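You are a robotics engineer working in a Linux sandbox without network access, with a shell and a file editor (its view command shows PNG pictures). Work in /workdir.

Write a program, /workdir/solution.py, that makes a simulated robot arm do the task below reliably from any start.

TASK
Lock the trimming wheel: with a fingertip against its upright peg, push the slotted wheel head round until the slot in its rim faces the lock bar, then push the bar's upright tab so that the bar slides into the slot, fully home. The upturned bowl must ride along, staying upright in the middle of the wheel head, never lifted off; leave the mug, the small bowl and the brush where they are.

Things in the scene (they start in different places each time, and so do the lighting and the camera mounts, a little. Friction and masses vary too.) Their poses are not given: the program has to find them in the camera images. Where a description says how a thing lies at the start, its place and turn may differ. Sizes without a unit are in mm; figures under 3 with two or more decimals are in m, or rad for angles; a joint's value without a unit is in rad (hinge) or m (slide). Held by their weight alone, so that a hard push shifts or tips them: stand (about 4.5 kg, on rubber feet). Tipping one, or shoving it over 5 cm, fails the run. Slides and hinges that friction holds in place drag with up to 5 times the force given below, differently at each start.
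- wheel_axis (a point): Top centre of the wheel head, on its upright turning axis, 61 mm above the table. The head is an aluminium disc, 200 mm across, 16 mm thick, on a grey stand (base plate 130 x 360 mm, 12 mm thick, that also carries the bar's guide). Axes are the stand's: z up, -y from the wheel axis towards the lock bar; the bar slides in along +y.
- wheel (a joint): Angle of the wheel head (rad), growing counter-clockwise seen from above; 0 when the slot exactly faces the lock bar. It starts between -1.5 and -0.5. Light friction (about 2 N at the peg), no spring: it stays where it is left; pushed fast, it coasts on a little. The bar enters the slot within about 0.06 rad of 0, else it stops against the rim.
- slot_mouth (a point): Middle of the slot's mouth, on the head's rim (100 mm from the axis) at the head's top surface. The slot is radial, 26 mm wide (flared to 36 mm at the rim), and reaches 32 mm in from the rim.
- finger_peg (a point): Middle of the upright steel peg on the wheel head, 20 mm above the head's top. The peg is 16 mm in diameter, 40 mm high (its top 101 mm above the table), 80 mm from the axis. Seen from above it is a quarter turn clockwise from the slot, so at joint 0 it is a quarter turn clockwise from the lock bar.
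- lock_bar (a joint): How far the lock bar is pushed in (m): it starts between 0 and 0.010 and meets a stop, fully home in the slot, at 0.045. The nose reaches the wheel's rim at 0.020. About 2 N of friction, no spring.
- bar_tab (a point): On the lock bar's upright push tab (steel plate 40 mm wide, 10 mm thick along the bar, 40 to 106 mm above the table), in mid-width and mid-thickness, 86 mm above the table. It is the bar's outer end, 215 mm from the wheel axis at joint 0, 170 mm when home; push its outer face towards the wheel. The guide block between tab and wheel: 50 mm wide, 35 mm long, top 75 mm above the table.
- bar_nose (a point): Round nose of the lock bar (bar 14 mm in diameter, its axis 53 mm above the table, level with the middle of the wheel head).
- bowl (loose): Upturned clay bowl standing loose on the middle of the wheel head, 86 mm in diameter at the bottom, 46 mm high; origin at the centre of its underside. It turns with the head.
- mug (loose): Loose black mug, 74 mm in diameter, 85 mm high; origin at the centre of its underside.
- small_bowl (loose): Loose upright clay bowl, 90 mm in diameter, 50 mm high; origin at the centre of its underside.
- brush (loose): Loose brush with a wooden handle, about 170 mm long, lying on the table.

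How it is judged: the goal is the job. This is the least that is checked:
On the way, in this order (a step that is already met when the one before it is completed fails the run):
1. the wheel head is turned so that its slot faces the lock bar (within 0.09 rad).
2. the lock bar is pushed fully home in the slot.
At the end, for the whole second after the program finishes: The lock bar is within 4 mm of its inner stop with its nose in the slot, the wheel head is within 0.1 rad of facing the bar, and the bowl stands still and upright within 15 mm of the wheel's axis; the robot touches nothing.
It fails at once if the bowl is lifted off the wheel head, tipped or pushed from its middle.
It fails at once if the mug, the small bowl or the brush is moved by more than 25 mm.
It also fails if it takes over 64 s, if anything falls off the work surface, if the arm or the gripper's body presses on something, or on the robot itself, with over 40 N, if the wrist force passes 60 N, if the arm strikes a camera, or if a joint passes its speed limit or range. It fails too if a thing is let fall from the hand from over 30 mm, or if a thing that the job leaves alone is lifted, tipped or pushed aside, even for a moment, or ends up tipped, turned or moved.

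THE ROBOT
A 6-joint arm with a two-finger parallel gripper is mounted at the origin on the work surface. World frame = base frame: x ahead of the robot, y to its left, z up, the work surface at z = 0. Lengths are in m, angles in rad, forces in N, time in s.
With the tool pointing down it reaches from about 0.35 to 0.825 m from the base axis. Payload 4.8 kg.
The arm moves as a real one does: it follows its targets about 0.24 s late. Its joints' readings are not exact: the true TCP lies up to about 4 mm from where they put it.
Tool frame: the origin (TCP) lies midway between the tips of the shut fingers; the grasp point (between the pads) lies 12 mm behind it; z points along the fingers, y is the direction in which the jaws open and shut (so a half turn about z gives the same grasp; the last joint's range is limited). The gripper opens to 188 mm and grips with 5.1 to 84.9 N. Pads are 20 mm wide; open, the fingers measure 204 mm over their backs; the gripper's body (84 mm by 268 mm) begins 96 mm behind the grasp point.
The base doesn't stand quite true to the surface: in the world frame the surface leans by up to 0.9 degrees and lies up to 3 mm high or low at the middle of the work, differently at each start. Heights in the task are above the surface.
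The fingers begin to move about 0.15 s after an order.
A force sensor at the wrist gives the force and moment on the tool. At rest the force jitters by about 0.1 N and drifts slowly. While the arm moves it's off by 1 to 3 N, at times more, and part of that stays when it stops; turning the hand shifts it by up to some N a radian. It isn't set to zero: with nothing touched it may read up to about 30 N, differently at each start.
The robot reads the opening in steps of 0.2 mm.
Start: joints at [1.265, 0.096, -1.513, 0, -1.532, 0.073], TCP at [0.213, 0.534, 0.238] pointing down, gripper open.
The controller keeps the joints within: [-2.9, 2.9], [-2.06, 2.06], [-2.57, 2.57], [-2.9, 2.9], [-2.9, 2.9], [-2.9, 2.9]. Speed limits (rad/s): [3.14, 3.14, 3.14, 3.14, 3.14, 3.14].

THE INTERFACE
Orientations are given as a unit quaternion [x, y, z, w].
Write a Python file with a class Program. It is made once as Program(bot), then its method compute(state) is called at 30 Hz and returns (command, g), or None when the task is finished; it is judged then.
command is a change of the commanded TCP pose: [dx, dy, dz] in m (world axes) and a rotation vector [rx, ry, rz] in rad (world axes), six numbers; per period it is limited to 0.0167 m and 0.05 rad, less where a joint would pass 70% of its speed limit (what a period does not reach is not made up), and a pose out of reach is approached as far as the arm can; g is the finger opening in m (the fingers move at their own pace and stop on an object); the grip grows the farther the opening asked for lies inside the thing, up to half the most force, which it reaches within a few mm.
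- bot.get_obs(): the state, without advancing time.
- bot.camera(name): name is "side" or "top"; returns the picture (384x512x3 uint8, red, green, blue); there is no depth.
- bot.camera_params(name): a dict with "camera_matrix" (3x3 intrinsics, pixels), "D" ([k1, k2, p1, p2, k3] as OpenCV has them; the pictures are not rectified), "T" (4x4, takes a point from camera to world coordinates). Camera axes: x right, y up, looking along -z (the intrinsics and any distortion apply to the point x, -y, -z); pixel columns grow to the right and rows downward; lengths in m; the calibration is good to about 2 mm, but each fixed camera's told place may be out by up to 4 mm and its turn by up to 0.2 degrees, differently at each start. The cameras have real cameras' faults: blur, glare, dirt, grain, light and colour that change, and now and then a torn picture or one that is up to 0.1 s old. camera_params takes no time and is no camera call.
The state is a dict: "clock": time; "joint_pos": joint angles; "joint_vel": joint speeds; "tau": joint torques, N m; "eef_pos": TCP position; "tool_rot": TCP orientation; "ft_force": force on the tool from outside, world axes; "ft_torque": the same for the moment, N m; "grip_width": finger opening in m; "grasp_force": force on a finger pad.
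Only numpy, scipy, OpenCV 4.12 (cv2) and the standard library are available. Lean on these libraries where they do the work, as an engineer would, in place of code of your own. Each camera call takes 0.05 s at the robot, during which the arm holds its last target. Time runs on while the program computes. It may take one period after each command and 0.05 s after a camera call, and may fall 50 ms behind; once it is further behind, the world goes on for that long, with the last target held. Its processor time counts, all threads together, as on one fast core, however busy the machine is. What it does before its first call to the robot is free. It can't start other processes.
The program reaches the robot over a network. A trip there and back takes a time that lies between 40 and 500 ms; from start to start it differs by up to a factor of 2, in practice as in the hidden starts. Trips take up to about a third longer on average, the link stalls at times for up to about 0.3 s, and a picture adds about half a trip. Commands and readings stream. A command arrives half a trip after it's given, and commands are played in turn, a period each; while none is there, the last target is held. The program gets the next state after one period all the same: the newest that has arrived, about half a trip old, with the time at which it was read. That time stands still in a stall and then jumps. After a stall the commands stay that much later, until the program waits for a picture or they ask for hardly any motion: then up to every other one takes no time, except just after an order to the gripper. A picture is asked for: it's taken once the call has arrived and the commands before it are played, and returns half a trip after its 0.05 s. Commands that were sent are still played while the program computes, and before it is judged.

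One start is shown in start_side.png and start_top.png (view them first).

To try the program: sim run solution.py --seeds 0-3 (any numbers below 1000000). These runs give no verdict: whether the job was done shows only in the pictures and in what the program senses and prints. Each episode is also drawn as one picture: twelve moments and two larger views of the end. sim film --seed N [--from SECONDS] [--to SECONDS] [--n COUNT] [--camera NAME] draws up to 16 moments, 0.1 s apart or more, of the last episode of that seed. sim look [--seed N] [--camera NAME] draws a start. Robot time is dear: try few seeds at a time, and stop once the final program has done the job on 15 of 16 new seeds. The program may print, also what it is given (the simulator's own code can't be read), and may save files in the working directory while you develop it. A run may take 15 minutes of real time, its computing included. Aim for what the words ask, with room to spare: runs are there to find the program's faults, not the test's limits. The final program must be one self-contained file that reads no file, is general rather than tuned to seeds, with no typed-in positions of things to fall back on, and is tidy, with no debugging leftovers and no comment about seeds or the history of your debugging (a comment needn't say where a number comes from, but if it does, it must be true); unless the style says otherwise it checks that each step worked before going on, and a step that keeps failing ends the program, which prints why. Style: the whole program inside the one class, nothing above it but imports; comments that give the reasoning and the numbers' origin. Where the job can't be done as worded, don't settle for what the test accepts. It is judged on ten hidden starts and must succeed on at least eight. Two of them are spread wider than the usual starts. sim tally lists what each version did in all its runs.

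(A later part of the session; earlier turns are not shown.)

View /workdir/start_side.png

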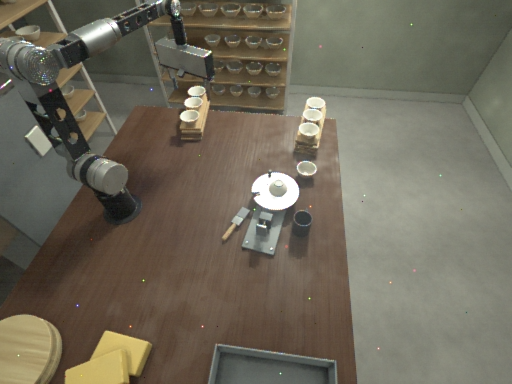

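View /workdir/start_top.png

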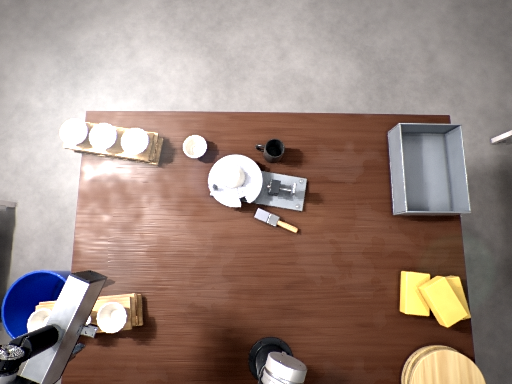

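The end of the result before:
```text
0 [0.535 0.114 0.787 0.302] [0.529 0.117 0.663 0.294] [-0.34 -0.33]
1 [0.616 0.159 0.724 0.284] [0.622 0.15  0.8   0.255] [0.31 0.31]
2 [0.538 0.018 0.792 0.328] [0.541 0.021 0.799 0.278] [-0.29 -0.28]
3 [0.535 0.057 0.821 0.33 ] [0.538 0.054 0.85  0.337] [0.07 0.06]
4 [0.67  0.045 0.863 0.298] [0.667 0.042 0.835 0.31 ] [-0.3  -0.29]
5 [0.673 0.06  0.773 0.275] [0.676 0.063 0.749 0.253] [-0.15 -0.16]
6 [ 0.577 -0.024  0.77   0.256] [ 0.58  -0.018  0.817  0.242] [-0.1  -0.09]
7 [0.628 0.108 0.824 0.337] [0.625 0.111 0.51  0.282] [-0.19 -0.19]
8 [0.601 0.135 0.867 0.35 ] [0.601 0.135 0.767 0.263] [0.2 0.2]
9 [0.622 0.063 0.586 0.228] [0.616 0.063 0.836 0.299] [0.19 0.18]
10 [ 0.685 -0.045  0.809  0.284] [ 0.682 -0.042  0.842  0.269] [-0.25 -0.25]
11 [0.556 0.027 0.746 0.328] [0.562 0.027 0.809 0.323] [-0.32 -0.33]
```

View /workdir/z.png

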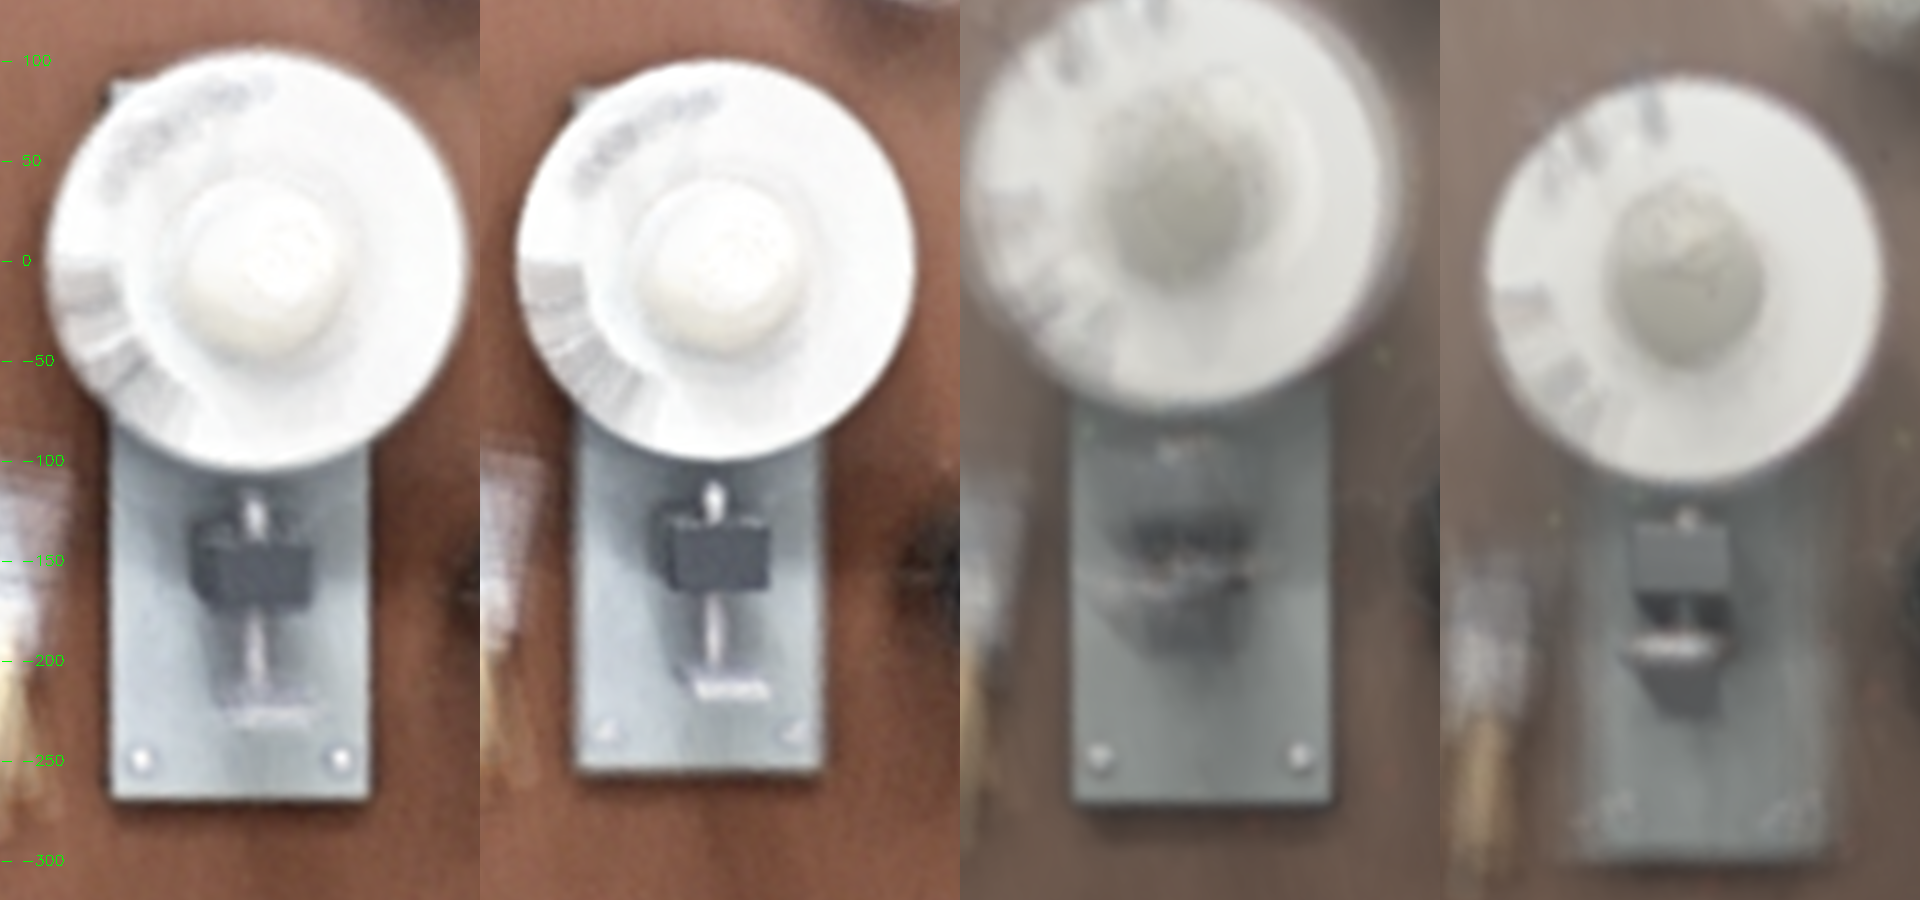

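```bash
cd /workdir; cat > vis.py <<'E'
import cv2
import numpy as np
from scipy.optimize import least_squares
from scipy.spatial.transform import Rotation


class Program:
    HEAD_R, HEAD_Z = 0.100, 0.061
    SLOT_HALF, SLOT_ROOT = 0.013, 0.068
    PEG_ORBIT, PEG_R, PEG_Z = 0.080, 0.008, 0.101
    PLATE_HALF, PLATE_Z = 0.065, 0.012
    PLATE_END = -0.270
    TAB_OUT, TAB_Z, BAR_HOME = -0.215, 0.106, 0.045
    CAMERAS = ("top", "side")

    def __init__(self, bot):
        self.bot = bot
        self.lens = {name: bot.camera_params(name) for name in self.CAMERAS}

    #VIS
    @staticmethod
    def place(pose, x, y, z):
        """World points of (x, y, z) given in a frame at pose = (x, y, turn); all broadcast."""
        c, s = np.cos(pose[2]), np.sin(pose[2])
        return np.stack(np.broadcast_arrays(pose[0] + c * x - s * y, pose[1] + s * x + c * y, z), -1)

    @staticmethod
    def wrap(angle):
        return (angle + np.pi) % (2 * np.pi) - np.pi

    def sample(self, name, points):
        """Colours that a camera's last picture shows at an array of world points."""
        lens = self.lens[name]
        local = (points.reshape(-1, 3) - lens["T"][:3, 3]) @ lens["T"][:3, :3] * (1, -1, -1)
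        pixels = cv2.projectPoints(local, np.zeros(3), np.zeros(3), lens["camera_matrix"], lens["D"])[0]
        pixels = pixels.reshape(len(points), -1, 2).astype(np.float32)
        colours = cv2.remap(self.pictures[name], pixels, None, cv2.INTER_CUBIC, borderMode=cv2.BORDER_REPLICATE)
        return colours.reshape(points.shape)

    def take_pictures(self, count):
        """The median of a few frames removes grain and the odd torn frame."""
        self.pictures = {}
        for name in self.CAMERAS:
            frames = np.float32([self.bot.camera(name) for _ in range(count)])
            self.pictures[name] = cv2.GaussianBlur(np.median(frames, 0), (0, 0), 0.6)

    def find_stand(self):
        """Rough stand pose: the best 200 mm circle within reach, then the way the plate sticks out."""
        cell = 0.004
        x, y = np.meshgrid(np.arange(0.20, 1.0, cell), np.arange(-0.55, 0.55, cell))
        u, v = np.meshgrid(*[np.arange(-29, 30) * cell] * 2)
        r = np.hypot(u, v) + 1e-9
        ring = np.exp(-0.5 * ((r - self.HEAD_R) / cell) ** 2)
        ring /= ring.sum()
        score = 0
        for name in self.CAMERAS:
            blue = self.sample(name, self.place((0, 0, 0), x, y, self.HEAD_Z))[..., 2]
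            gy, gx = np.gradient(cv2.GaussianBlur(blue, (0, 0), 0.8))
            size = np.hypot(gx, gy)
            size += 3 * np.median(size) + 1e-3
            score -= cv2.filter2D(gx / size, -1, ring * u / r) + cv2.filter2D(gy / size, -1, ring * v / r)
        best = np.unravel_index(score.argmax(), score.shape)
        self.dbg=[score[best]/2]
        turns = np.arange(-np.pi, np.pi, 0.02)
        pose = (x[best], y[best], turns[:, None])
        along = np.linspace(self.PLATE_END + 0.01, -0.12, 20)
        score = 0
        for name in self.CAMERAS:
            for side in (-1, 1):
                inner, outer = (self.sample(name, self.place(pose, side * (self.PLATE_HALF + d), along, self.PLATE_Z))
                                for d in (-0.006, 0.006))
                score += np.sqrt(np.linalg.norm(np.median(inner - outer, 1), axis=-1))
        return np.array([x[best], y[best], turns[score.argmax()]])

    def fit_stand(self, name, pose):
        a = np.arange(0, 2 * np.pi, np.pi / 18)
        rows = [(self.HEAD_R * c, self.HEAD_R * s, self.HEAD_Z, c, s, 1) for c, s in zip(np.cos(a), np.sin(a))]
        rows += [(side * self.PLATE_HALF, y, self.PLATE_Z, side, 0, 0)
                 for side in (-1, 1) for y in np.linspace(self.PLATE_END + 0.015, -0.115, 9)]
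        rows += [(x, self.PLATE_END, self.PLATE_Z, 0, -1, 0) for x in np.linspace(-0.05, 0.05, 5)]
        x, y, z, nx, ny, on_rim = np.array(rows).T
        across = np.arange(-0.014, 0.0141, 0.0005)
        d, t = across[:, None, None], np.linspace(-0.008, 0.008, 5)[:, None]
        for reach in (0.008, 0.004, 0.003):
            profile = self.sample(name, self.place(pose, x + d * nx - t * ny, y + d * ny + t * nx, z)).mean(1)
            slope = np.gradient(profile, axis=0)
            edge = np.where(on_rim, -slope.sum(-1), np.linalg.norm(slope, axis=-1))
            shift = across[(edge * np.exp(-0.5 * (across[:, None] / (2 * reach)) ** 2)).argmax(0)]
            seen = self.place(pose, x + shift * nx, y + shift * ny, z)

            def misfit(p):
                normal = self.place((0, 0, p[2]), nx, ny, 0)
                swell = np.where(on_rim, p[3], p[4])
                return np.append(((seen - self.place(p, x, y, z)) * normal).sum(-1) - swell, 0.5 * p[3:])

            fit = least_squares(misfit, [*pose, 0, 0], loss="cauchy", f_scale=reach / 3, x_scale=[1, 1, 5, 1, 1])
            pose = fit.x[:3]
        self.sw=fit.x[3:]
        return pose, np.mean(np.abs(fit.fun) < 0.002)

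    def outline_score(self, name, poses, x, y, z, nx, ny):
        """How much brighter the picture is just outside an outline than inside, for each pose."""
        outer, inner = (self.sample(name, self.place(poses, x + d * nx, y + d * ny, z)) for d in (0.003, -0.003))
        return (outer - inner).mean((-1, -2))

    def wheel_scores(self, name, pose, angles):
        poses = (pose[0], pose[1], pose[2] + angles[:, None])
        y = -np.linspace(self.SLOT_ROOT + 0.004, self.HEAD_R - 0.008, 6)
        left, right = (np.maximum(self.outline_score(name, poses, side * self.SLOT_HALF, y, self.HEAD_Z, side, 0), 0) for side in (-1, 1))
        slot = np.sqrt(left * right)
        peg = self.place(poses, -self.PEG_ORBIT, 0, 0)
        a = np.arange(0, 2 * np.pi, np.pi / 8) + np.pi / 16
        c, s = np.cos(a), np.sin(a)
        view = self.lens[name]["T"][:3, 3] - peg
        frames = (peg[..., 0], peg[..., 1], np.arctan2(view[..., 1], view[..., 0]))
        if name=='side': c,s=c[c>0],s[c>0]
        z = np.where(c > 0, self.HEAD_Z, self.PEG_Z)
        peg = self.outline_score(name, frames, self.PEG_R * c, self.PEG_R * s, z, c, s)
        return slot, peg
E
cat > t1.py <<'E'
import pickle,cv2,numpy as np,time,sys
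from vis import Program
class B:
    def __init__(s,d): s.d=d;s.i=0
    def camera_params(s,n): return s.d['p'][n]
    def camera(s,n): s.i+=1; return s.d['im'][n][s.i%len(s.d['im'][n])]
for i in range(12):
    P=Program(B(pickle.load(open(f'data/s{i}.pkl','rb'))));t=time.time()
    P.take_pictures(3);p=P.find_stand();t1=time.time()
    print(i,np.round(P.dbg,2),round(t1-t,2))
    for n in P.CAMERAS:
        q,g=P.fit_stand(n,p);A=np.arange(-np.pi,np.pi,.005);s,pg=P.wheel_scores(n,q,A)
        k=(s+pg).argmax();m=abs(A-A[k])<.15
        print('   %4s'%n,q.round(4),(P.sw*1e3).round(1),round(g,2),'th %.3f slot %.3f (%.0f) peg %.3f (%.0f) 2nd %.2f'%(A[k],A[m][s[m].argmax()],s[m].max(),A[m][pg[m].argmax()],pg[m].max(),(s+pg)[~m].max()/(s+pg)[k]),round(time.time()-t1,2))
E
python3 t1.py
```

```text
0 [0.72] 0.17
    top [ 0.5348  0.1148 -0.3415] [ 1.1 -0.4] 0.98 th -0.682 slot -0.682 (101) peg -0.672 (59) 2nd 0.58 0.06
   side [ 0.5293  0.1161 -0.3336] [3.3 0. ] 0.92 th 0.868 slot 0.828 (0) peg 0.868 (40) 2nd 0.85 0.12
1 [0.65] 0.15
    top [0.6161 0.1593 0.3076] [ 0.6 -0.6] 0.97 th -1.182 slot -1.187 (117) peg -1.137 (64) 2nd 0.65 0.06
   side [0.6214 0.1503 0.3087] [ 0.4 -0.6] 0.95 th -1.187 slot -1.197 (43) peg -1.157 (22) 2nd 0.56 0.1
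2 [0.78] 0.15
    top [ 0.5374  0.0179 -0.2912] [ 0.3 -0.4] 0.97 th -0.892 slot -0.897 (139) peg -0.882 (112) 2nd 0.38 0.05
   side [ 0.5408  0.0199 -0.2841] [ 1.3 -0.3] 0.95 th -0.892 slot -0.902 (57) peg -0.877 (72) 2nd 0.45 0.1
3 [0.82] 0.14
    top [0.5359 0.0567 0.06  ] [ 0.3 -0.6] 0.97 th -1.407 slot -1.407 (127) peg -1.392 (85) 2nd 0.53 0.05
   side [0.5384 0.0542 0.0561] [-0.9 -1.4] 0.98 th -1.397 slot -1.387 (60) peg -1.397 (83) 2nd 0.36 0.09
4 [0.83] 0.14
    top [ 0.6685  0.0445 -0.298 ] [-0.4 -0.7] 0.97 th -0.887 slot -0.892 (134) peg -0.882 (95) 2nd 0.48 0.05
   side [ 0.6668  0.0424 -0.2935] [-0.5 -0.1] 0.98 th -0.892 slot -0.897 (59) peg -0.882 (67) 2nd 0.35 0.1
5 [0.77] 0.15
    top [ 0.6738  0.0616 -0.1565] [ 0.8 -0.9] 0.97 th -1.422 slot -1.427 (113) peg -1.417 (65) 2nd 0.49 0.05
   side [ 0.6748  0.0615 -0.1532] [ 2.3 -0.4] 0.98 th -1.437 slot -1.457 (54) peg -1.412 (53) 2nd 0.59 0.1
6 [0.76] 0.14
    top [ 0.5764 -0.023  -0.0898] [ 0.3 -0.1] 0.98 th -0.502 slot -0.502 (118) peg -0.512 (123) 2nd 0.37 0.05
   side [ 0.5803 -0.018  -0.0892] [0.2 0.1] 0.98 th -0.527 slot -0.527 (66) peg -0.532 (57) 2nd 0.38 0.1
7 [0.67] 0.15
    top [ 0.6274  0.1085 -0.1928] [ 0.7 -0.6] 0.97 th -1.187 slot -1.192 (125) peg -1.177 (96) 2nd 0.56 0.05
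   side [ 0.6248  0.1126 -0.1842] [ 3.6 -0.6] 0.92 th 0.303 slot 0.278 (0) peg 0.308 (9) 2nd 0.87 0.1
8 [0.82] 0.15
    top [0.6013 0.1344 0.1988] [ 0.4 -0.5] 1.0 th -0.627 slot -0.627 (117) peg -0.617 (123) 2nd 0.46 0.05
   side [0.6005 0.1343 0.1999] [ 2.3 -0.5] 0.95 th 0.943 slot 1.038 (0) peg 0.943 (57) 2nd 0.94 0.1
9 [0.69] 0.14
    top [0.6221 0.0617 0.1889] [1.6 0.3] 0.98 th -0.777 slot -0.787 (52) peg -0.762 (60) 2nd 0.65 0.05
   side [0.6151 0.0614 0.1916] [ 0.3 -0.8] 0.95 th -0.787 slot -0.787 (67) peg -0.782 (41) 2nd 0.38 0.1
10 [0.8] 0.15
    top [ 0.6851 -0.0463 -0.2542] [ 0.2 -0.8] 0.93 th -0.977 slot -0.982 (89) peg -0.967 (90) 2nd 0.50 0.05
   side [ 0.6804 -0.0431 -0.2439] [-0.3 -0.6] 0.98 th -0.992 slot -0.992 (54) peg -0.992 (62) 2nd 0.41 0.1
11 [0.73] 0.14
    top [ 0.5568  0.0271 -0.3304] [ 1.  -0.5] 0.95 th -1.347 slot -1.347 (91) peg -1.347 (43) 2nd 0.54 0.05
   side [ 0.5621  0.027  -0.3275] [ 0.1 -0.4] 1.0 th -1.337 slot -1.347 (57) peg -1.332 (63) 2nd 0.32 0.1
```

```bash
cd /workdir; cat > solution.py <<'E'
import cv2
import numpy as np
from scipy.optimize import least_squares
from scipy.spatial.transform import Rotation


class Program:
    """Turn the wheel by its peg until the slot faces the lock bar, then push the bar home.

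    Both pushes are made with the flat back of a fingertip, jaws shut, hand pointing down.
    Cameras and arm together may be out by 8 mm, more than the slot allows (0.06 rad is 5 mm at
    the peg). But slot and bar are seen in the same picture, and the arm repeats itself well. So
    the first push stops short, a second look tells what is left, and the next push adds just that.

    A pose is (x, y, turn) on the table; the stand's pose is that of the wheel axis.
    Steps are generators that yield one command per period. Units: m, rad, N, s.
    """

    class Failure(Exception):
        """A step did not work and cannot be put right."""

    PERIOD = 1 / 30
    CAMERAS = ("top", "side")

    # Sizes from the task description, in the stand's frame.
    HEAD_R, HEAD_Z = 0.100, 0.061
    SLOT_HALF, SLOT_ROOT = 0.013, 0.068
    PEG_ORBIT, PEG_R, PEG_Z = 0.080, 0.008, 0.101
    PLATE_HALF, PLATE_Z = 0.065, 0.012
    TAB_OUT, TAB_HOME = -0.220, -0.175  # y of the tab's outer face: drawn back, and home
    PLATE_END = -0.270                  # not in the description: measured in rectified pictures
    FINGER = 0.008                      # TCP to a shut finger's back: (204 - 188) / 2 mm

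    # The fingertip goes about midway between the head's top (61 mm) and the peg's (101 mm), which
    # leaves room for the 9 mm by which table and arm may be out. The tab is met at the same height.
    PUSH_Z = 0.080
    HOVER_Z = 0.140  # 33 mm over the bowl, the tallest thing on the stand
    PARK_Z = 0.240   # the start height, clear of everything on the table
    GAP = 0.016      # room left beside peg or tab on the way down: twice the position error

    STOP_SHORT = 0.16  # first push: 8 mm of error is 0.1 rad at the peg, so this never overshoots
    ALIGNED = 0.03     # half of what the slot accepts; the rest is left for the cameras' error

    def __init__(self, bot):
        self.bot = bot
        self.lens = {name: bot.camera_params(name) for name in self.CAMERAS}
        self.pictures = {}
        self.views = None  # the stand's pose as each camera sees it
        self.stand = None  # their mean, by which the arm is steered
        self.state = None
        self.target = self.turn = None  # the commanded TCP position and orientation
        self.steps = self.job()

    def compute(self, state):
        self.state = state
        try:
            return next(self.steps), 0.0
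        except StopIteration:
            return None

    # ---------------------------------------------------------------- the job

    def job(self):
        self.target = np.array(self.state["eef_pos"])
        self.turn = Rotation.from_quat(self.state["tool_rot"])
        self.heading = self.turn.as_euler("ZYX")[0]
        try:
            yield np.zeros(6)
            angle = self.look()
            self.stand = np.mean(list(self.views.values()), 0)
            angle = yield from self.align_wheel(angle)
            yield from self.push_bar()
            yield from self.park()
            angle = self.look()
            print("Locked", angle)
        except self.Failure as why:
            print("Giving up:", why)

    def align_wheel(self, angle):
        lead = np.arcsin((self.FINGER + self.PEG_R) / self.PEG_ORBIT)
        bias, goal = 0.0, -self.STOP_SHORT
        for _ in range(4):
            way = np.sign(goal - angle)
            end = goal + bias - way * lead
            start = angle + bias - way * (lead + self.GAP / self.PEG_ORBIT)
            yield from self.push_peg(start, end)
            yield from self.park()
            angle = self.look()
            bias += goal - angle
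            print(f"t={self.state['clock']:.1f} wheel {angle:.3f} bias {bias:.3f}")
            if abs(angle) < self.ALIGNED:
                return angle
            goal = 0.0
        raise self.Failure("the wheel would not line up")

    def orbit(self, angle, z):
        """Hand pose on the peg's circle, the jaws' axis along the circle."""
        turn = self.stand[2] + angle
        return np.append(self.place((*self.stand[:2], turn), -self.PEG_ORBIT, 0, z), turn)

    def push_peg(self, start, end):
        yield from self.go_down(self.orbit(start, self.PUSH_Z))
        arc = abs(end - start) * self.PEG_ORBIT
        yield from self.glide(lambda s: self.orbit(start + s * (end - start), self.PUSH_Z), 0.8 + arc / 0.035, 22)
        yield from self.settle()
        back = -np.sign(end - start) * 0.1
        yield from self.glide(lambda s: self.orbit(end + s * back, self.PUSH_Z), 0.4)
        yield from self.move(self.orbit(end + back, self.HOVER_Z))

    def rail(self, y, z):
        return np.append(self.place(self.stand, 0, y - self.FINGER, z), self.stand[2])

    def push_bar(self):
        y = self.TAB_OUT - self.GAP
        yield from self.go_down(self.rail(y, self.PUSH_Z))
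        rest = self.state["ft_force"].copy()
        inward = self.place((0, 0, self.stand[2]), 0, 1, 0)
        while y < self.TAB_HOME + 0.015:
            if (rest - self.state["ft_force"]) @ inward > 16:
                break
            y += (0.015 if y < self.TAB_HOME - 0.01 else 0.005) * self.PERIOD
            yield self.step(self.rail(y, self.PUSH_Z))
        print("bar", y - self.TAB_HOME)
        yield from self.move(self.rail(y - 0.015, self.PUSH_Z))
        yield from self.move(self.rail(y - 0.015, self.HOVER_Z))

    # ---------------------------------------------------------------- motion

    def step(self, pose):
        """The command that takes the target to (x, y, z, heading), pointing down."""
        turn = Rotation.from_euler("ZX", [pose[3], np.pi])
        command = np.append(pose[:3] - self.target, (turn * self.turn.inv()).as_rotvec())
        self.target, self.turn, self.heading = pose[:3], turn, pose[3]
        return command

    def glide(self, path, duration, limit=None):
        rest = self.state["ft_force"].copy()
        count = int(np.ceil(duration / self.PERIOD))
        for i in range(1, count + 1):
            if limit and np.linalg.norm(self.state["ft_force"] - rest) > limit:
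                raise self.Failure("the finger met something in its way")
            yield self.step(path(0.5 - 0.5 * np.cos(np.pi * i / count)))

    def move(self, pose, speed=0.25, limit=None):
        start = np.append(self.target, self.heading)
        duration = 0.3 + max(np.linalg.norm(pose[:3] - start[:3]) / speed, abs(pose[3] - start[3]) / 0.95)
        yield from self.glide(lambda s: start + s * (pose - start), duration, limit)

    def settle(self):
        for i in range(45):
            yield np.zeros(6)
            if i > 12 and np.abs(self.state["joint_vel"]).max() < 0.01:
                return

    def go_down(self, pose):
        yield from self.move(np.array([pose[0], pose[1], self.HOVER_Z, pose[3]]))
        yield from self.settle()
        print("hover err", (self.state["eef_pos"] - self.target).round(4), (Rotation.from_quat(self.state["tool_rot"]) * self.turn.inv()).as_rotvec().round(3), self.state["grip_width"])
        yield from self.move(pose, 0.07, 12)
        yield from self.settle()

    def park(self):
        bearing = np.arctan2(self.stand[1], self.stand[0]) + 0.7
        yield from self.move(np.append(self.place((0, 0, bearing), 0.5, 0, self.PARK_Z), self.heading))
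        for _ in range(6):
            yield np.zeros(6)

    # ---------------------------------------------------------------- vision

    def look(self):
        self.take_pictures(3)
        if self.views is None:
            self.views = dict.fromkeys(self.CAMERAS, self.find_stand())
        angles = np.arange(-np.pi, np.pi, 0.005)
        score = 0
        for name in self.CAMERAS:
            self.views[name], share = self.fit_stand(name, self.views[name])
            slot, peg = self.wheel_scores(name, self.views[name], angles)
            score += (np.sqrt(slot) + np.sqrt(np.maximum(peg, 0))) ** 2
        return angles[score.argmax()]

E
sed -n '/#VIS/,$p' vis.py | tail -n +2 >> solution.py
cat > wrap.txt <<'E'


_Base = Program
class Program(_Base):
    def __init__(s, bot):
        import time
        super().__init__(bot); s._log=[]; s._looks=[]; s._fn='/workdir/logs/%d.pkl'%int(time.time()*1e6)
    def take_pictures(s, *a):
        r=super().take_pictures(*a); s._looks.append((s.state['clock'],{k:v.astype(np.float16) for k,v in s.pictures.items()})); return r
    def compute(s, st):
        r=super().compute(st)
        s._log.append(np.r_[st['clock'],st['eef_pos'],s.target,st['ft_force'],st['joint_pos'],st['joint_vel']])
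        if r is None:
            import pickle
            pickle.dump(dict(log=np.array(s._log),looks=s._looks,lens=s.lens,stand=s.stand,views=s.views),open(s._fn,'wb')); print('LOG',s._fn)
        return r
E
mkdir -p logs; cat > run.sh <<'E'
cat ${2:-solution.py} wrap.txt > dev.py; sim run dev.py --seeds $1 | tee out.txt
awk '/^seed/{s=$2; sub(":","",s)} /LOG/{system("mv "$2" logs/s"s".pkl")}' out.txt
E
bash run.sh 1-2
```

```text
seed 1: ran (44.56 s, 0.17 s of it while the program computed)
  peaks (forces smoothed over 0.04 s; joint_speed as a share of its limit): {'wrist_N': 18.45, 'joint_speed': 0.27}
  printed:
    hover err [ 0.0029 -0.0028  0.0032] [-0.003  0.004 -0.002] 0.000422
    t=13.4 wheel -0.122 bias -0.038
    hover err [ 0.0026 -0.0025  0.0035] [-0.006 -0.001 -0.002] 0.000422
    t=23.6 wheel -0.002 bias -0.037
    hover err [ 0.0029 -0.0021  0.0033] [-0.004 -0.003 -0.002] 0.000422
    bar 0.012833333333334668
    Locked 0.0034073464101398443
    LOG /workdir/logs/1799214896924430.pkl
seed 2: ran (40.88 s, 0.08 s of it while the program computed)
  peaks (forces smoothed over 0.04 s; joint_speed as a share of its limit): {'wrist_N': 19.09, 'joint_speed': 0.3}
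  printed:
    hover err [ 0.0005 -0.0016  0.0005] [0.003 0.005 0.003] 0.000422
    t=12.7 wheel -0.177 bias 0.017
    hover err [ 0.0007 -0.0014  0.0011] [-0.001  0.005  0.001] 0.000422
    t=22.4 wheel 0.018 bias -0.002
    hover err [ 0.0004 -0.0015  0.0005] [-0.005  0.005  0.002] 0.000422
    bar 0.006166666666667625
    Locked 0.018407346410139525
    LOG /workdir/logs/1799214897035127.pkl
seed 1 drawn, picture: /workdir/pics/film_14_1.png
seed 2 drawn, picture: /workdir/pics/film_14_2.png
2 run
```

View /workdir/pics/film_14_1.png

```bash
cd /workdir; python3 -c "import matplotlib; print(matplotlib.__version__)"; cat > lg.py <<'E'
import pickle,sys,numpy as np
for s in sys.argv[1:]:
    d=pickle.load(open(f'logs/s{s}.pkl','rb'));L=d['log'];st=d['stand'];u=np.array([-np.sin(st[2]),np.cos(st[2])])
    y=(L[:,1:3]-st[:2])@u+.008;yc=(L[:,4:6]-st[:2])@u+.008
    m=np.where((yc<-.15)&(L[:,6]<.081))[0];f0=L[m[8],7:10]
    print(s)
    for i in m[::4]: print('%.2f cmd %.1f y %.1f z %.1f F %.1f Fz %.1f'%(L[i,0],yc[i]*1e3,y[i]*1e3,L[i,3]*1e3,-(L[i,7:9]-f0[:2])@u,L[i,9]-f0[2]))
E
python3 lg.py 1 2
```

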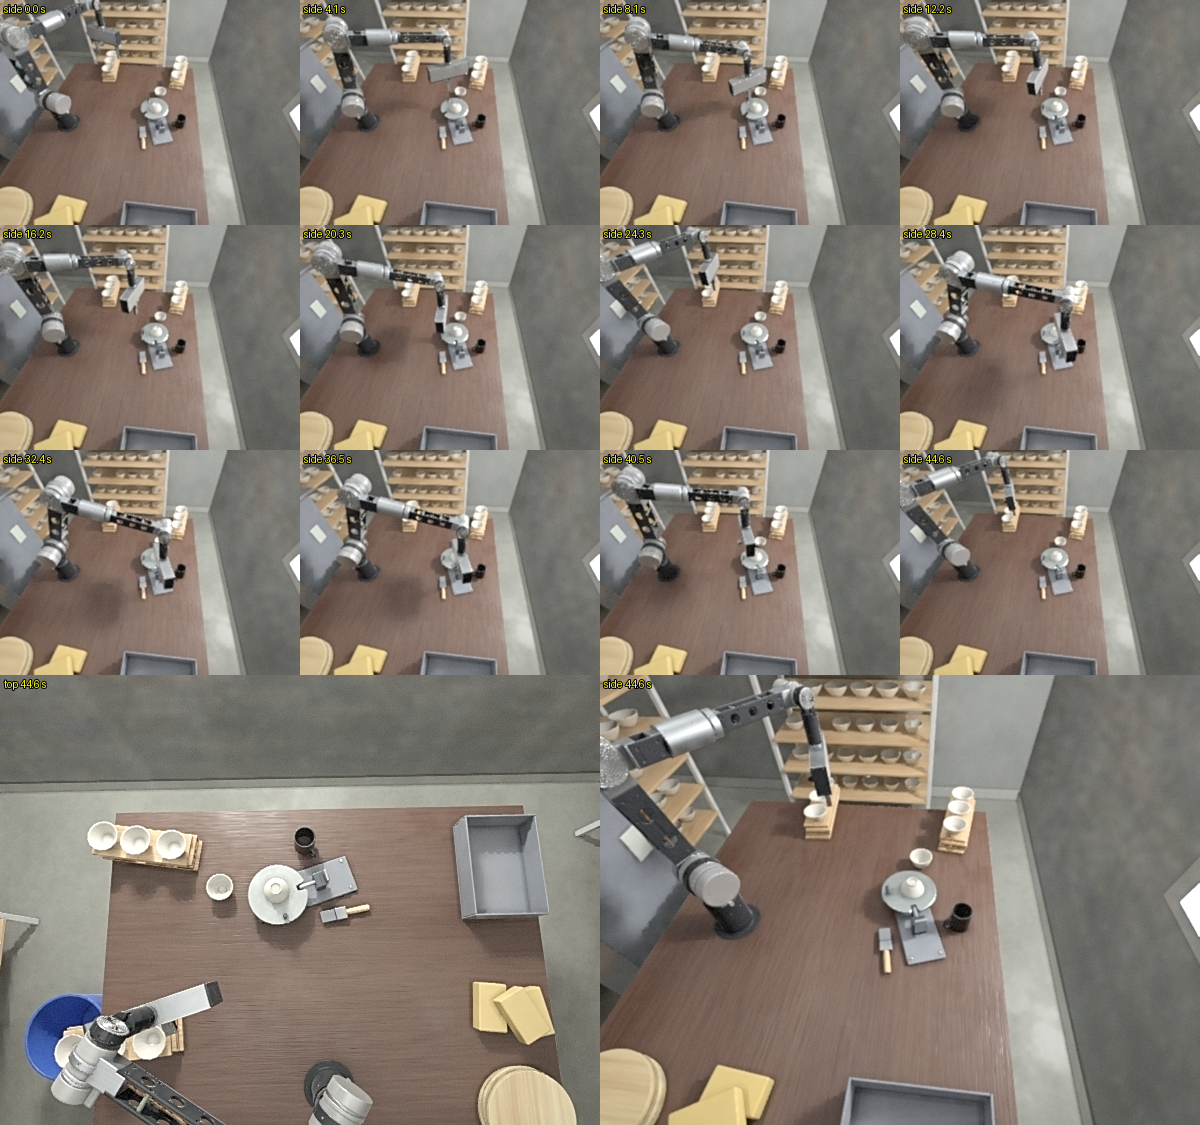

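```text
1
29.60 cmd -236.0 y -239.4 z 102.7 F 0.2 Fz -0.4
29.73 cmd -236.0 y -239.3 z 94.7 F -0.3 Fz -0.4
29.86 cmd -236.0 y -239.3 z 88.4 F 0.0 Fz 0.0
29.99 cmd -236.0 y -239.4 z 85.2 F -0.1 Fz -0.5
30.10 cmd -236.0 y -239.4 z 84.1 F -0.1 Fz -0.1
30.26 cmd -234.0 y -239.4 z 83.5 F -0.0 Fz -0.2
30.37 cmd -232.0 y -239.4 z 83.3 F 0.0 Fz -0.1
30.52 cmd -230.0 y -239.2 z 82.6 F 0.0 Fz -0.3
30.65 cmd -228.0 y -238.9 z 81.5 F -0.1 Fz 0.3
30.79 cmd -226.0 y -236.7 z 80.1 F 0.4 Fz 0.4
30.93 cmd -224.0 y -233.9 z 80.4 F 0.4 Fz -0.5
31.04 cmd -222.0 y -231.8 z 81.7 F 0.2 Fz -0.3
31.19 cmd -220.0 y -229.2 z 82.6 F -0.0 Fz -0.4
31.32 cmd -218.0 y -227.1 z 82.9 F -0.1 Fz -0.4
31.46 cmd -216.0 y -225.1 z 83.0 F -0.0 Fz 0.1
31.59 cmd -214.0 y -223.1 z 83.1 F -0.1 Fz -0.3
31.72 cmd -212.0 y -221.3 z 83.1 F 0.1 Fz -0.3
31.85 cmd -210.0 y -219.3 z 83.1 F -0.2 Fz 0.0
31.98 cmd -208.0 y -218.1 z 83.1 F 2.4 Fz -0.6
32.12 cmd -206.0 y -218.2 z 83.2 F 3.4 Fz -1.7
32.25 cmd -204.0 y -217.4 z 83.3 F 5.6 Fz -2.6
32.40 cmd -202.0 y -215.0 z 83.3 F 5.3 Fz -2.9
32.52 cmd -200.0 y -213.1 z 83.3 F 5.3 Fz -2.4
32.67 cmd -198.0 y -211.0 z 83.3 F 5.4 Fz -2.5
32.77 cmd -196.0 y -209.5 z 83.3 F 5.0 Fz -2.2
32.93 cmd -194.0 y -207.0 z 83.3 F 5.3 Fz -2.0
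33.06 cmd -192.0 y -205.1 z 83.3 F 5.5 Fz -2.2
33.20 cmd -190.0 y -203.0 z 83.3 F 5.6 Fz -2.2
33.32 cmd -188.0 y -201.2 z 83.3 F 5.6 Fz -2.4
33.45 cmd -186.0 y -199.2 z 83.3 F 5.4 Fz -2.3
33.59 cmd -184.7 y -197.1 z 83.3 F 5.0 Fz -2.4
33.73 cmd -184.0 y -195.1 z 83.3 F 5.3 Fz -2.3
33.87 cmd -183.3 y -193.2 z 83.3 F 5.1 Fz -2.6
34.00 cmd -182.7 y -192.0 z 83.3 F 5.7 Fz -2.3
34.13 cmd -182.0 y -191.2 z 83.3 F 5.5 Fz -2.4
34.26 cmd -181.3 y -190.5 z 83.3 F 5.5 Fz -2.2
34.40 cmd -180.7 y -189.8 z 83.3 F 5.5 Fz -2.7
34.53 cmd -180.0 y -189.1 z 83.3 F 5.4 Fz -2.2
34.67 cmd -179.3 y -188.4 z 83.3 F 5.4 Fz -2.2
34.80 cmd -178.7 y -187.8 z 83.3 F 5.7 Fz -2.2
34.92 cmd -178.0 y -187.2 z 83.3 F 5.6 Fz -2.1
35.06 cmd -177.3 y -186.5 z 83.3 F 5.5 Fz -2.4
35.18 cmd -176.7 y -185.9 z 83.3 F 5.5 Fz -2.1
35.33 cmd -176.0 y -185.1 z 83.3 F 5.5 Fz -2.1
35.46 cmd -175.3 y -184.5 z 83.3 F 5.3 Fz -2.0
35.60 cmd -174.7 y -183.8 z 83.4 F 5.5 Fz -2.0
35.73 cmd -174.0 y -183.2 z 83.3 F 5.3 Fz -2.2
35.86 cmd -173.3 y -182.5 z 83.3 F 5.2 Fz -2.0
35.99 cmd -172.7 y -181.8 z 83.3 F 5.4 Fz -1.7
36.12 cmd -172.0 y -181.2 z 83.3 F 5.2 Fz -2.0
36.26 cmd -171.3 y -180.5 z 83.3 F 5.0 Fz -1.9
36.38 cmd -170.7 y -179.8 z 83.3 F 5.4 Fz -1.7
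36.53 cmd -170.0 y -179.1 z 83.4 F 5.1 Fz -2.2
36.67 cmd -169.3 y -178.4 z 83.4 F 5.4 Fz -2.0
36.79 cmd -168.7 y -177.8 z 83.3 F 5.6 Fz -2.5
36.92 cmd -168.0 y -177.3 z 83.4 F 6.5 Fz -2.3
37.06 cmd -167.3 y -177.2 z 83.4 F 7.7 Fz -2.4
37.20 cmd -166.7 y -177.2 z 83.4 F 9.3 Fz -3.0
37.33 cmd -166.0 y -177.2 z 83.4 F 10.3 Fz -3.2
37.46 cmd -165.3 y -177.1 z 83.4 F 11.6 Fz -3.2
37.59 cmd -164.7 y -177.1 z 83.4 F 12.2 Fz -3.8
37.73 cmd -164.0 y -177.1 z 83.5 F 13.3 Fz -4.1
37.87 cmd -163.3 y -177.1 z 83.5 F 14.4 Fz -4.7
38.00 cmd -162.7 y -177.1 z 83.5 F 15.2 Fz -4.8
38.11 cmd -162.5 y -177.1 z 83.5 F 16.0 Fz -5.1
38.25 cmd -168.6 y -177.1 z 83.6 F 17.3 Fz -5.3
38.39 cmd -176.0 y -177.1 z 83.6 F 17.7 Fz -5.4
2
27.65 cmd -236.0 y -237.5 z 100.0 F 0.7 Fz 0.6
27.79 cmd -236.0 y -237.5 z 91.0 F 0.4 Fz 0.6
27.93 cmd -236.0 y -237.5 z 85.1 F 0.0 Fz 0.0
28.04 cmd -236.0 y -237.5 z 82.4 F 0.4 Fz 0.4
28.19 cmd -236.0 y -237.5 z 81.1 F 0.0 Fz 0.7
28.32 cmd -234.0 y -237.5 z 80.7 F 0.2 Fz 0.9
28.45 cmd -232.0 y -237.5 z 80.5 F -0.1 Fz 0.9
28.58 cmd -230.0 y -237.5 z 80.3 F 0.2 Fz 0.8
28.73 cmd -228.0 y -237.0 z 80.1 F 0.2 Fz 1.0
28.84 cmd -226.0 y -235.2 z 79.8 F 0.1 Fz 1.2
28.99 cmd -224.0 y -232.4 z 79.4 F -0.1 Fz 1.1
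29.12 cmd -222.0 y -230.2 z 79.1 F 0.3 Fz 0.5
29.26 cmd -220.0 y -227.8 z 78.7 F 0.4 Fz 1.1
29.40 cmd -218.0 y -225.7 z 79.4 F 0.1 Fz 0.9
29.52 cmd -216.0 y -223.9 z 79.9 F 0.2 Fz 0.9
29.66 cmd -214.0 y -221.8 z 80.2 F 0.3 Fz 0.9
29.80 cmd -212.0 y -219.7 z 80.3 F 0.4 Fz 0.7
29.92 cmd -210.0 y -218.0 z 80.3 F 0.6 Fz 0.1
30.07 cmd -208.0 y -216.4 z 80.4 F 3.6 Fz 0.1
30.19 cmd -206.0 y -216.5 z 80.5 F 3.9 Fz -1.0
30.32 cmd -204.0 y -214.1 z 80.5 F 4.0 Fz -0.2
30.47 cmd -202.0 y -210.9 z 80.5 F 4.4 Fz 0.1
30.60 cmd -200.0 y -208.3 z 80.5 F 3.8 Fz 0.0
30.63 cmd -198.0 y -207.7 z 80.5 F 4.3 Fz 0.4
30.63 cmd -196.0 y -207.7 z 80.5 F 4.3 Fz 0.4
30.98 cmd -194.0 y -202.6 z 80.5 F 4.0 Fz 1.1
31.12 cmd -192.0 y -201.4 z 80.5 F 4.4 Fz 1.0
31.27 cmd -190.0 y -199.8 z 80.5 F 4.0 Fz 1.3
31.39 cmd -188.0 y -198.1 z 80.5 F 3.9 Fz 1.8
31.53 cmd -186.0 y -196.0 z 80.5 F 4.2 Fz 2.1
31.66 cmd -184.7 y -194.1 z 80.5 F 4.3 Fz 3.1
31.79 cmd -184.0 y -192.0 z 80.5 F 4.3 Fz 2.7
31.93 cmd -183.3 y -190.0 z 80.5 F 3.6 Fz 3.2
32.07 cmd -182.7 y -188.0 z 80.5 F 3.9 Fz 3.3
32.19 cmd -182.0 y -186.7 z 80.5 F 3.6 Fz 3.5
32.33 cmd -181.3 y -185.8 z 80.5 F 3.7 Fz 4.3
32.45 cmd -180.7 y -185.1 z 80.5 F 3.9 Fz 4.5
32.60 cmd -180.0 y -184.3 z 80.5 F 4.2 Fz 4.8
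32.72 cmd -179.3 y -183.7 z 80.5 F 4.1 Fz 4.9
32.86 cmd -178.7 y -183.0 z 80.5 F 4.0 Fz 5.2
33.00 cmd -178.0 y -182.3 z 80.4 F 4.0 Fz 5.2
33.12 cmd -177.3 y -181.6 z 80.4 F 4.4 Fz 5.1
33.27 cmd -176.7 y -181.0 z 80.4 F 4.3 Fz 5.1
33.40 cmd -176.0 y -180.3 z 80.3 F 4.2 Fz 5.0
33.51 cmd -175.3 y -179.7 z 80.3 F 4.1 Fz 5.1
33.65 cmd -174.7 y -179.0 z 80.3 F 4.0 Fz 5.4
33.80 cmd -174.0 y -178.6 z 80.3 F 5.5 Fz 5.8
33.92 cmd -173.3 y -178.5 z 80.3 F 7.5 Fz 5.5
34.06 cmd -172.7 y -178.4 z 80.4 F 9.3 Fz 4.3
34.19 cmd -172.0 y -178.4 z 80.4 F 10.3 Fz 4.1
34.33 cmd -171.3 y -178.4 z 80.4 F 11.5 Fz 4.0
34.46 cmd -170.7 y -178.4 z 80.4 F 12.7 Fz 3.8
34.60 cmd -170.0 y -178.4 z 80.4 F 13.8 Fz 3.6
34.73 cmd -169.3 y -178.4 z 80.4 F 14.8 Fz 3.8
34.87 cmd -169.1 y -178.4 z 80.5 F 16.1 Fz 3.4
34.99 cmd -175.3 y -178.3 z 80.5 F 17.0 Fz 3.4
35.13 cmd -182.6 y -178.3 z 80.5 F 18.4 Fz 3.0
Traceback (most recent call last):
  File "<string>", line 1, in <module>
    import matplotlib; print(matplotlib.__version__)
    ^^^^^^^^^^^^^^^^^
ModuleNotFoundError: No module named 'matplotlib'
```

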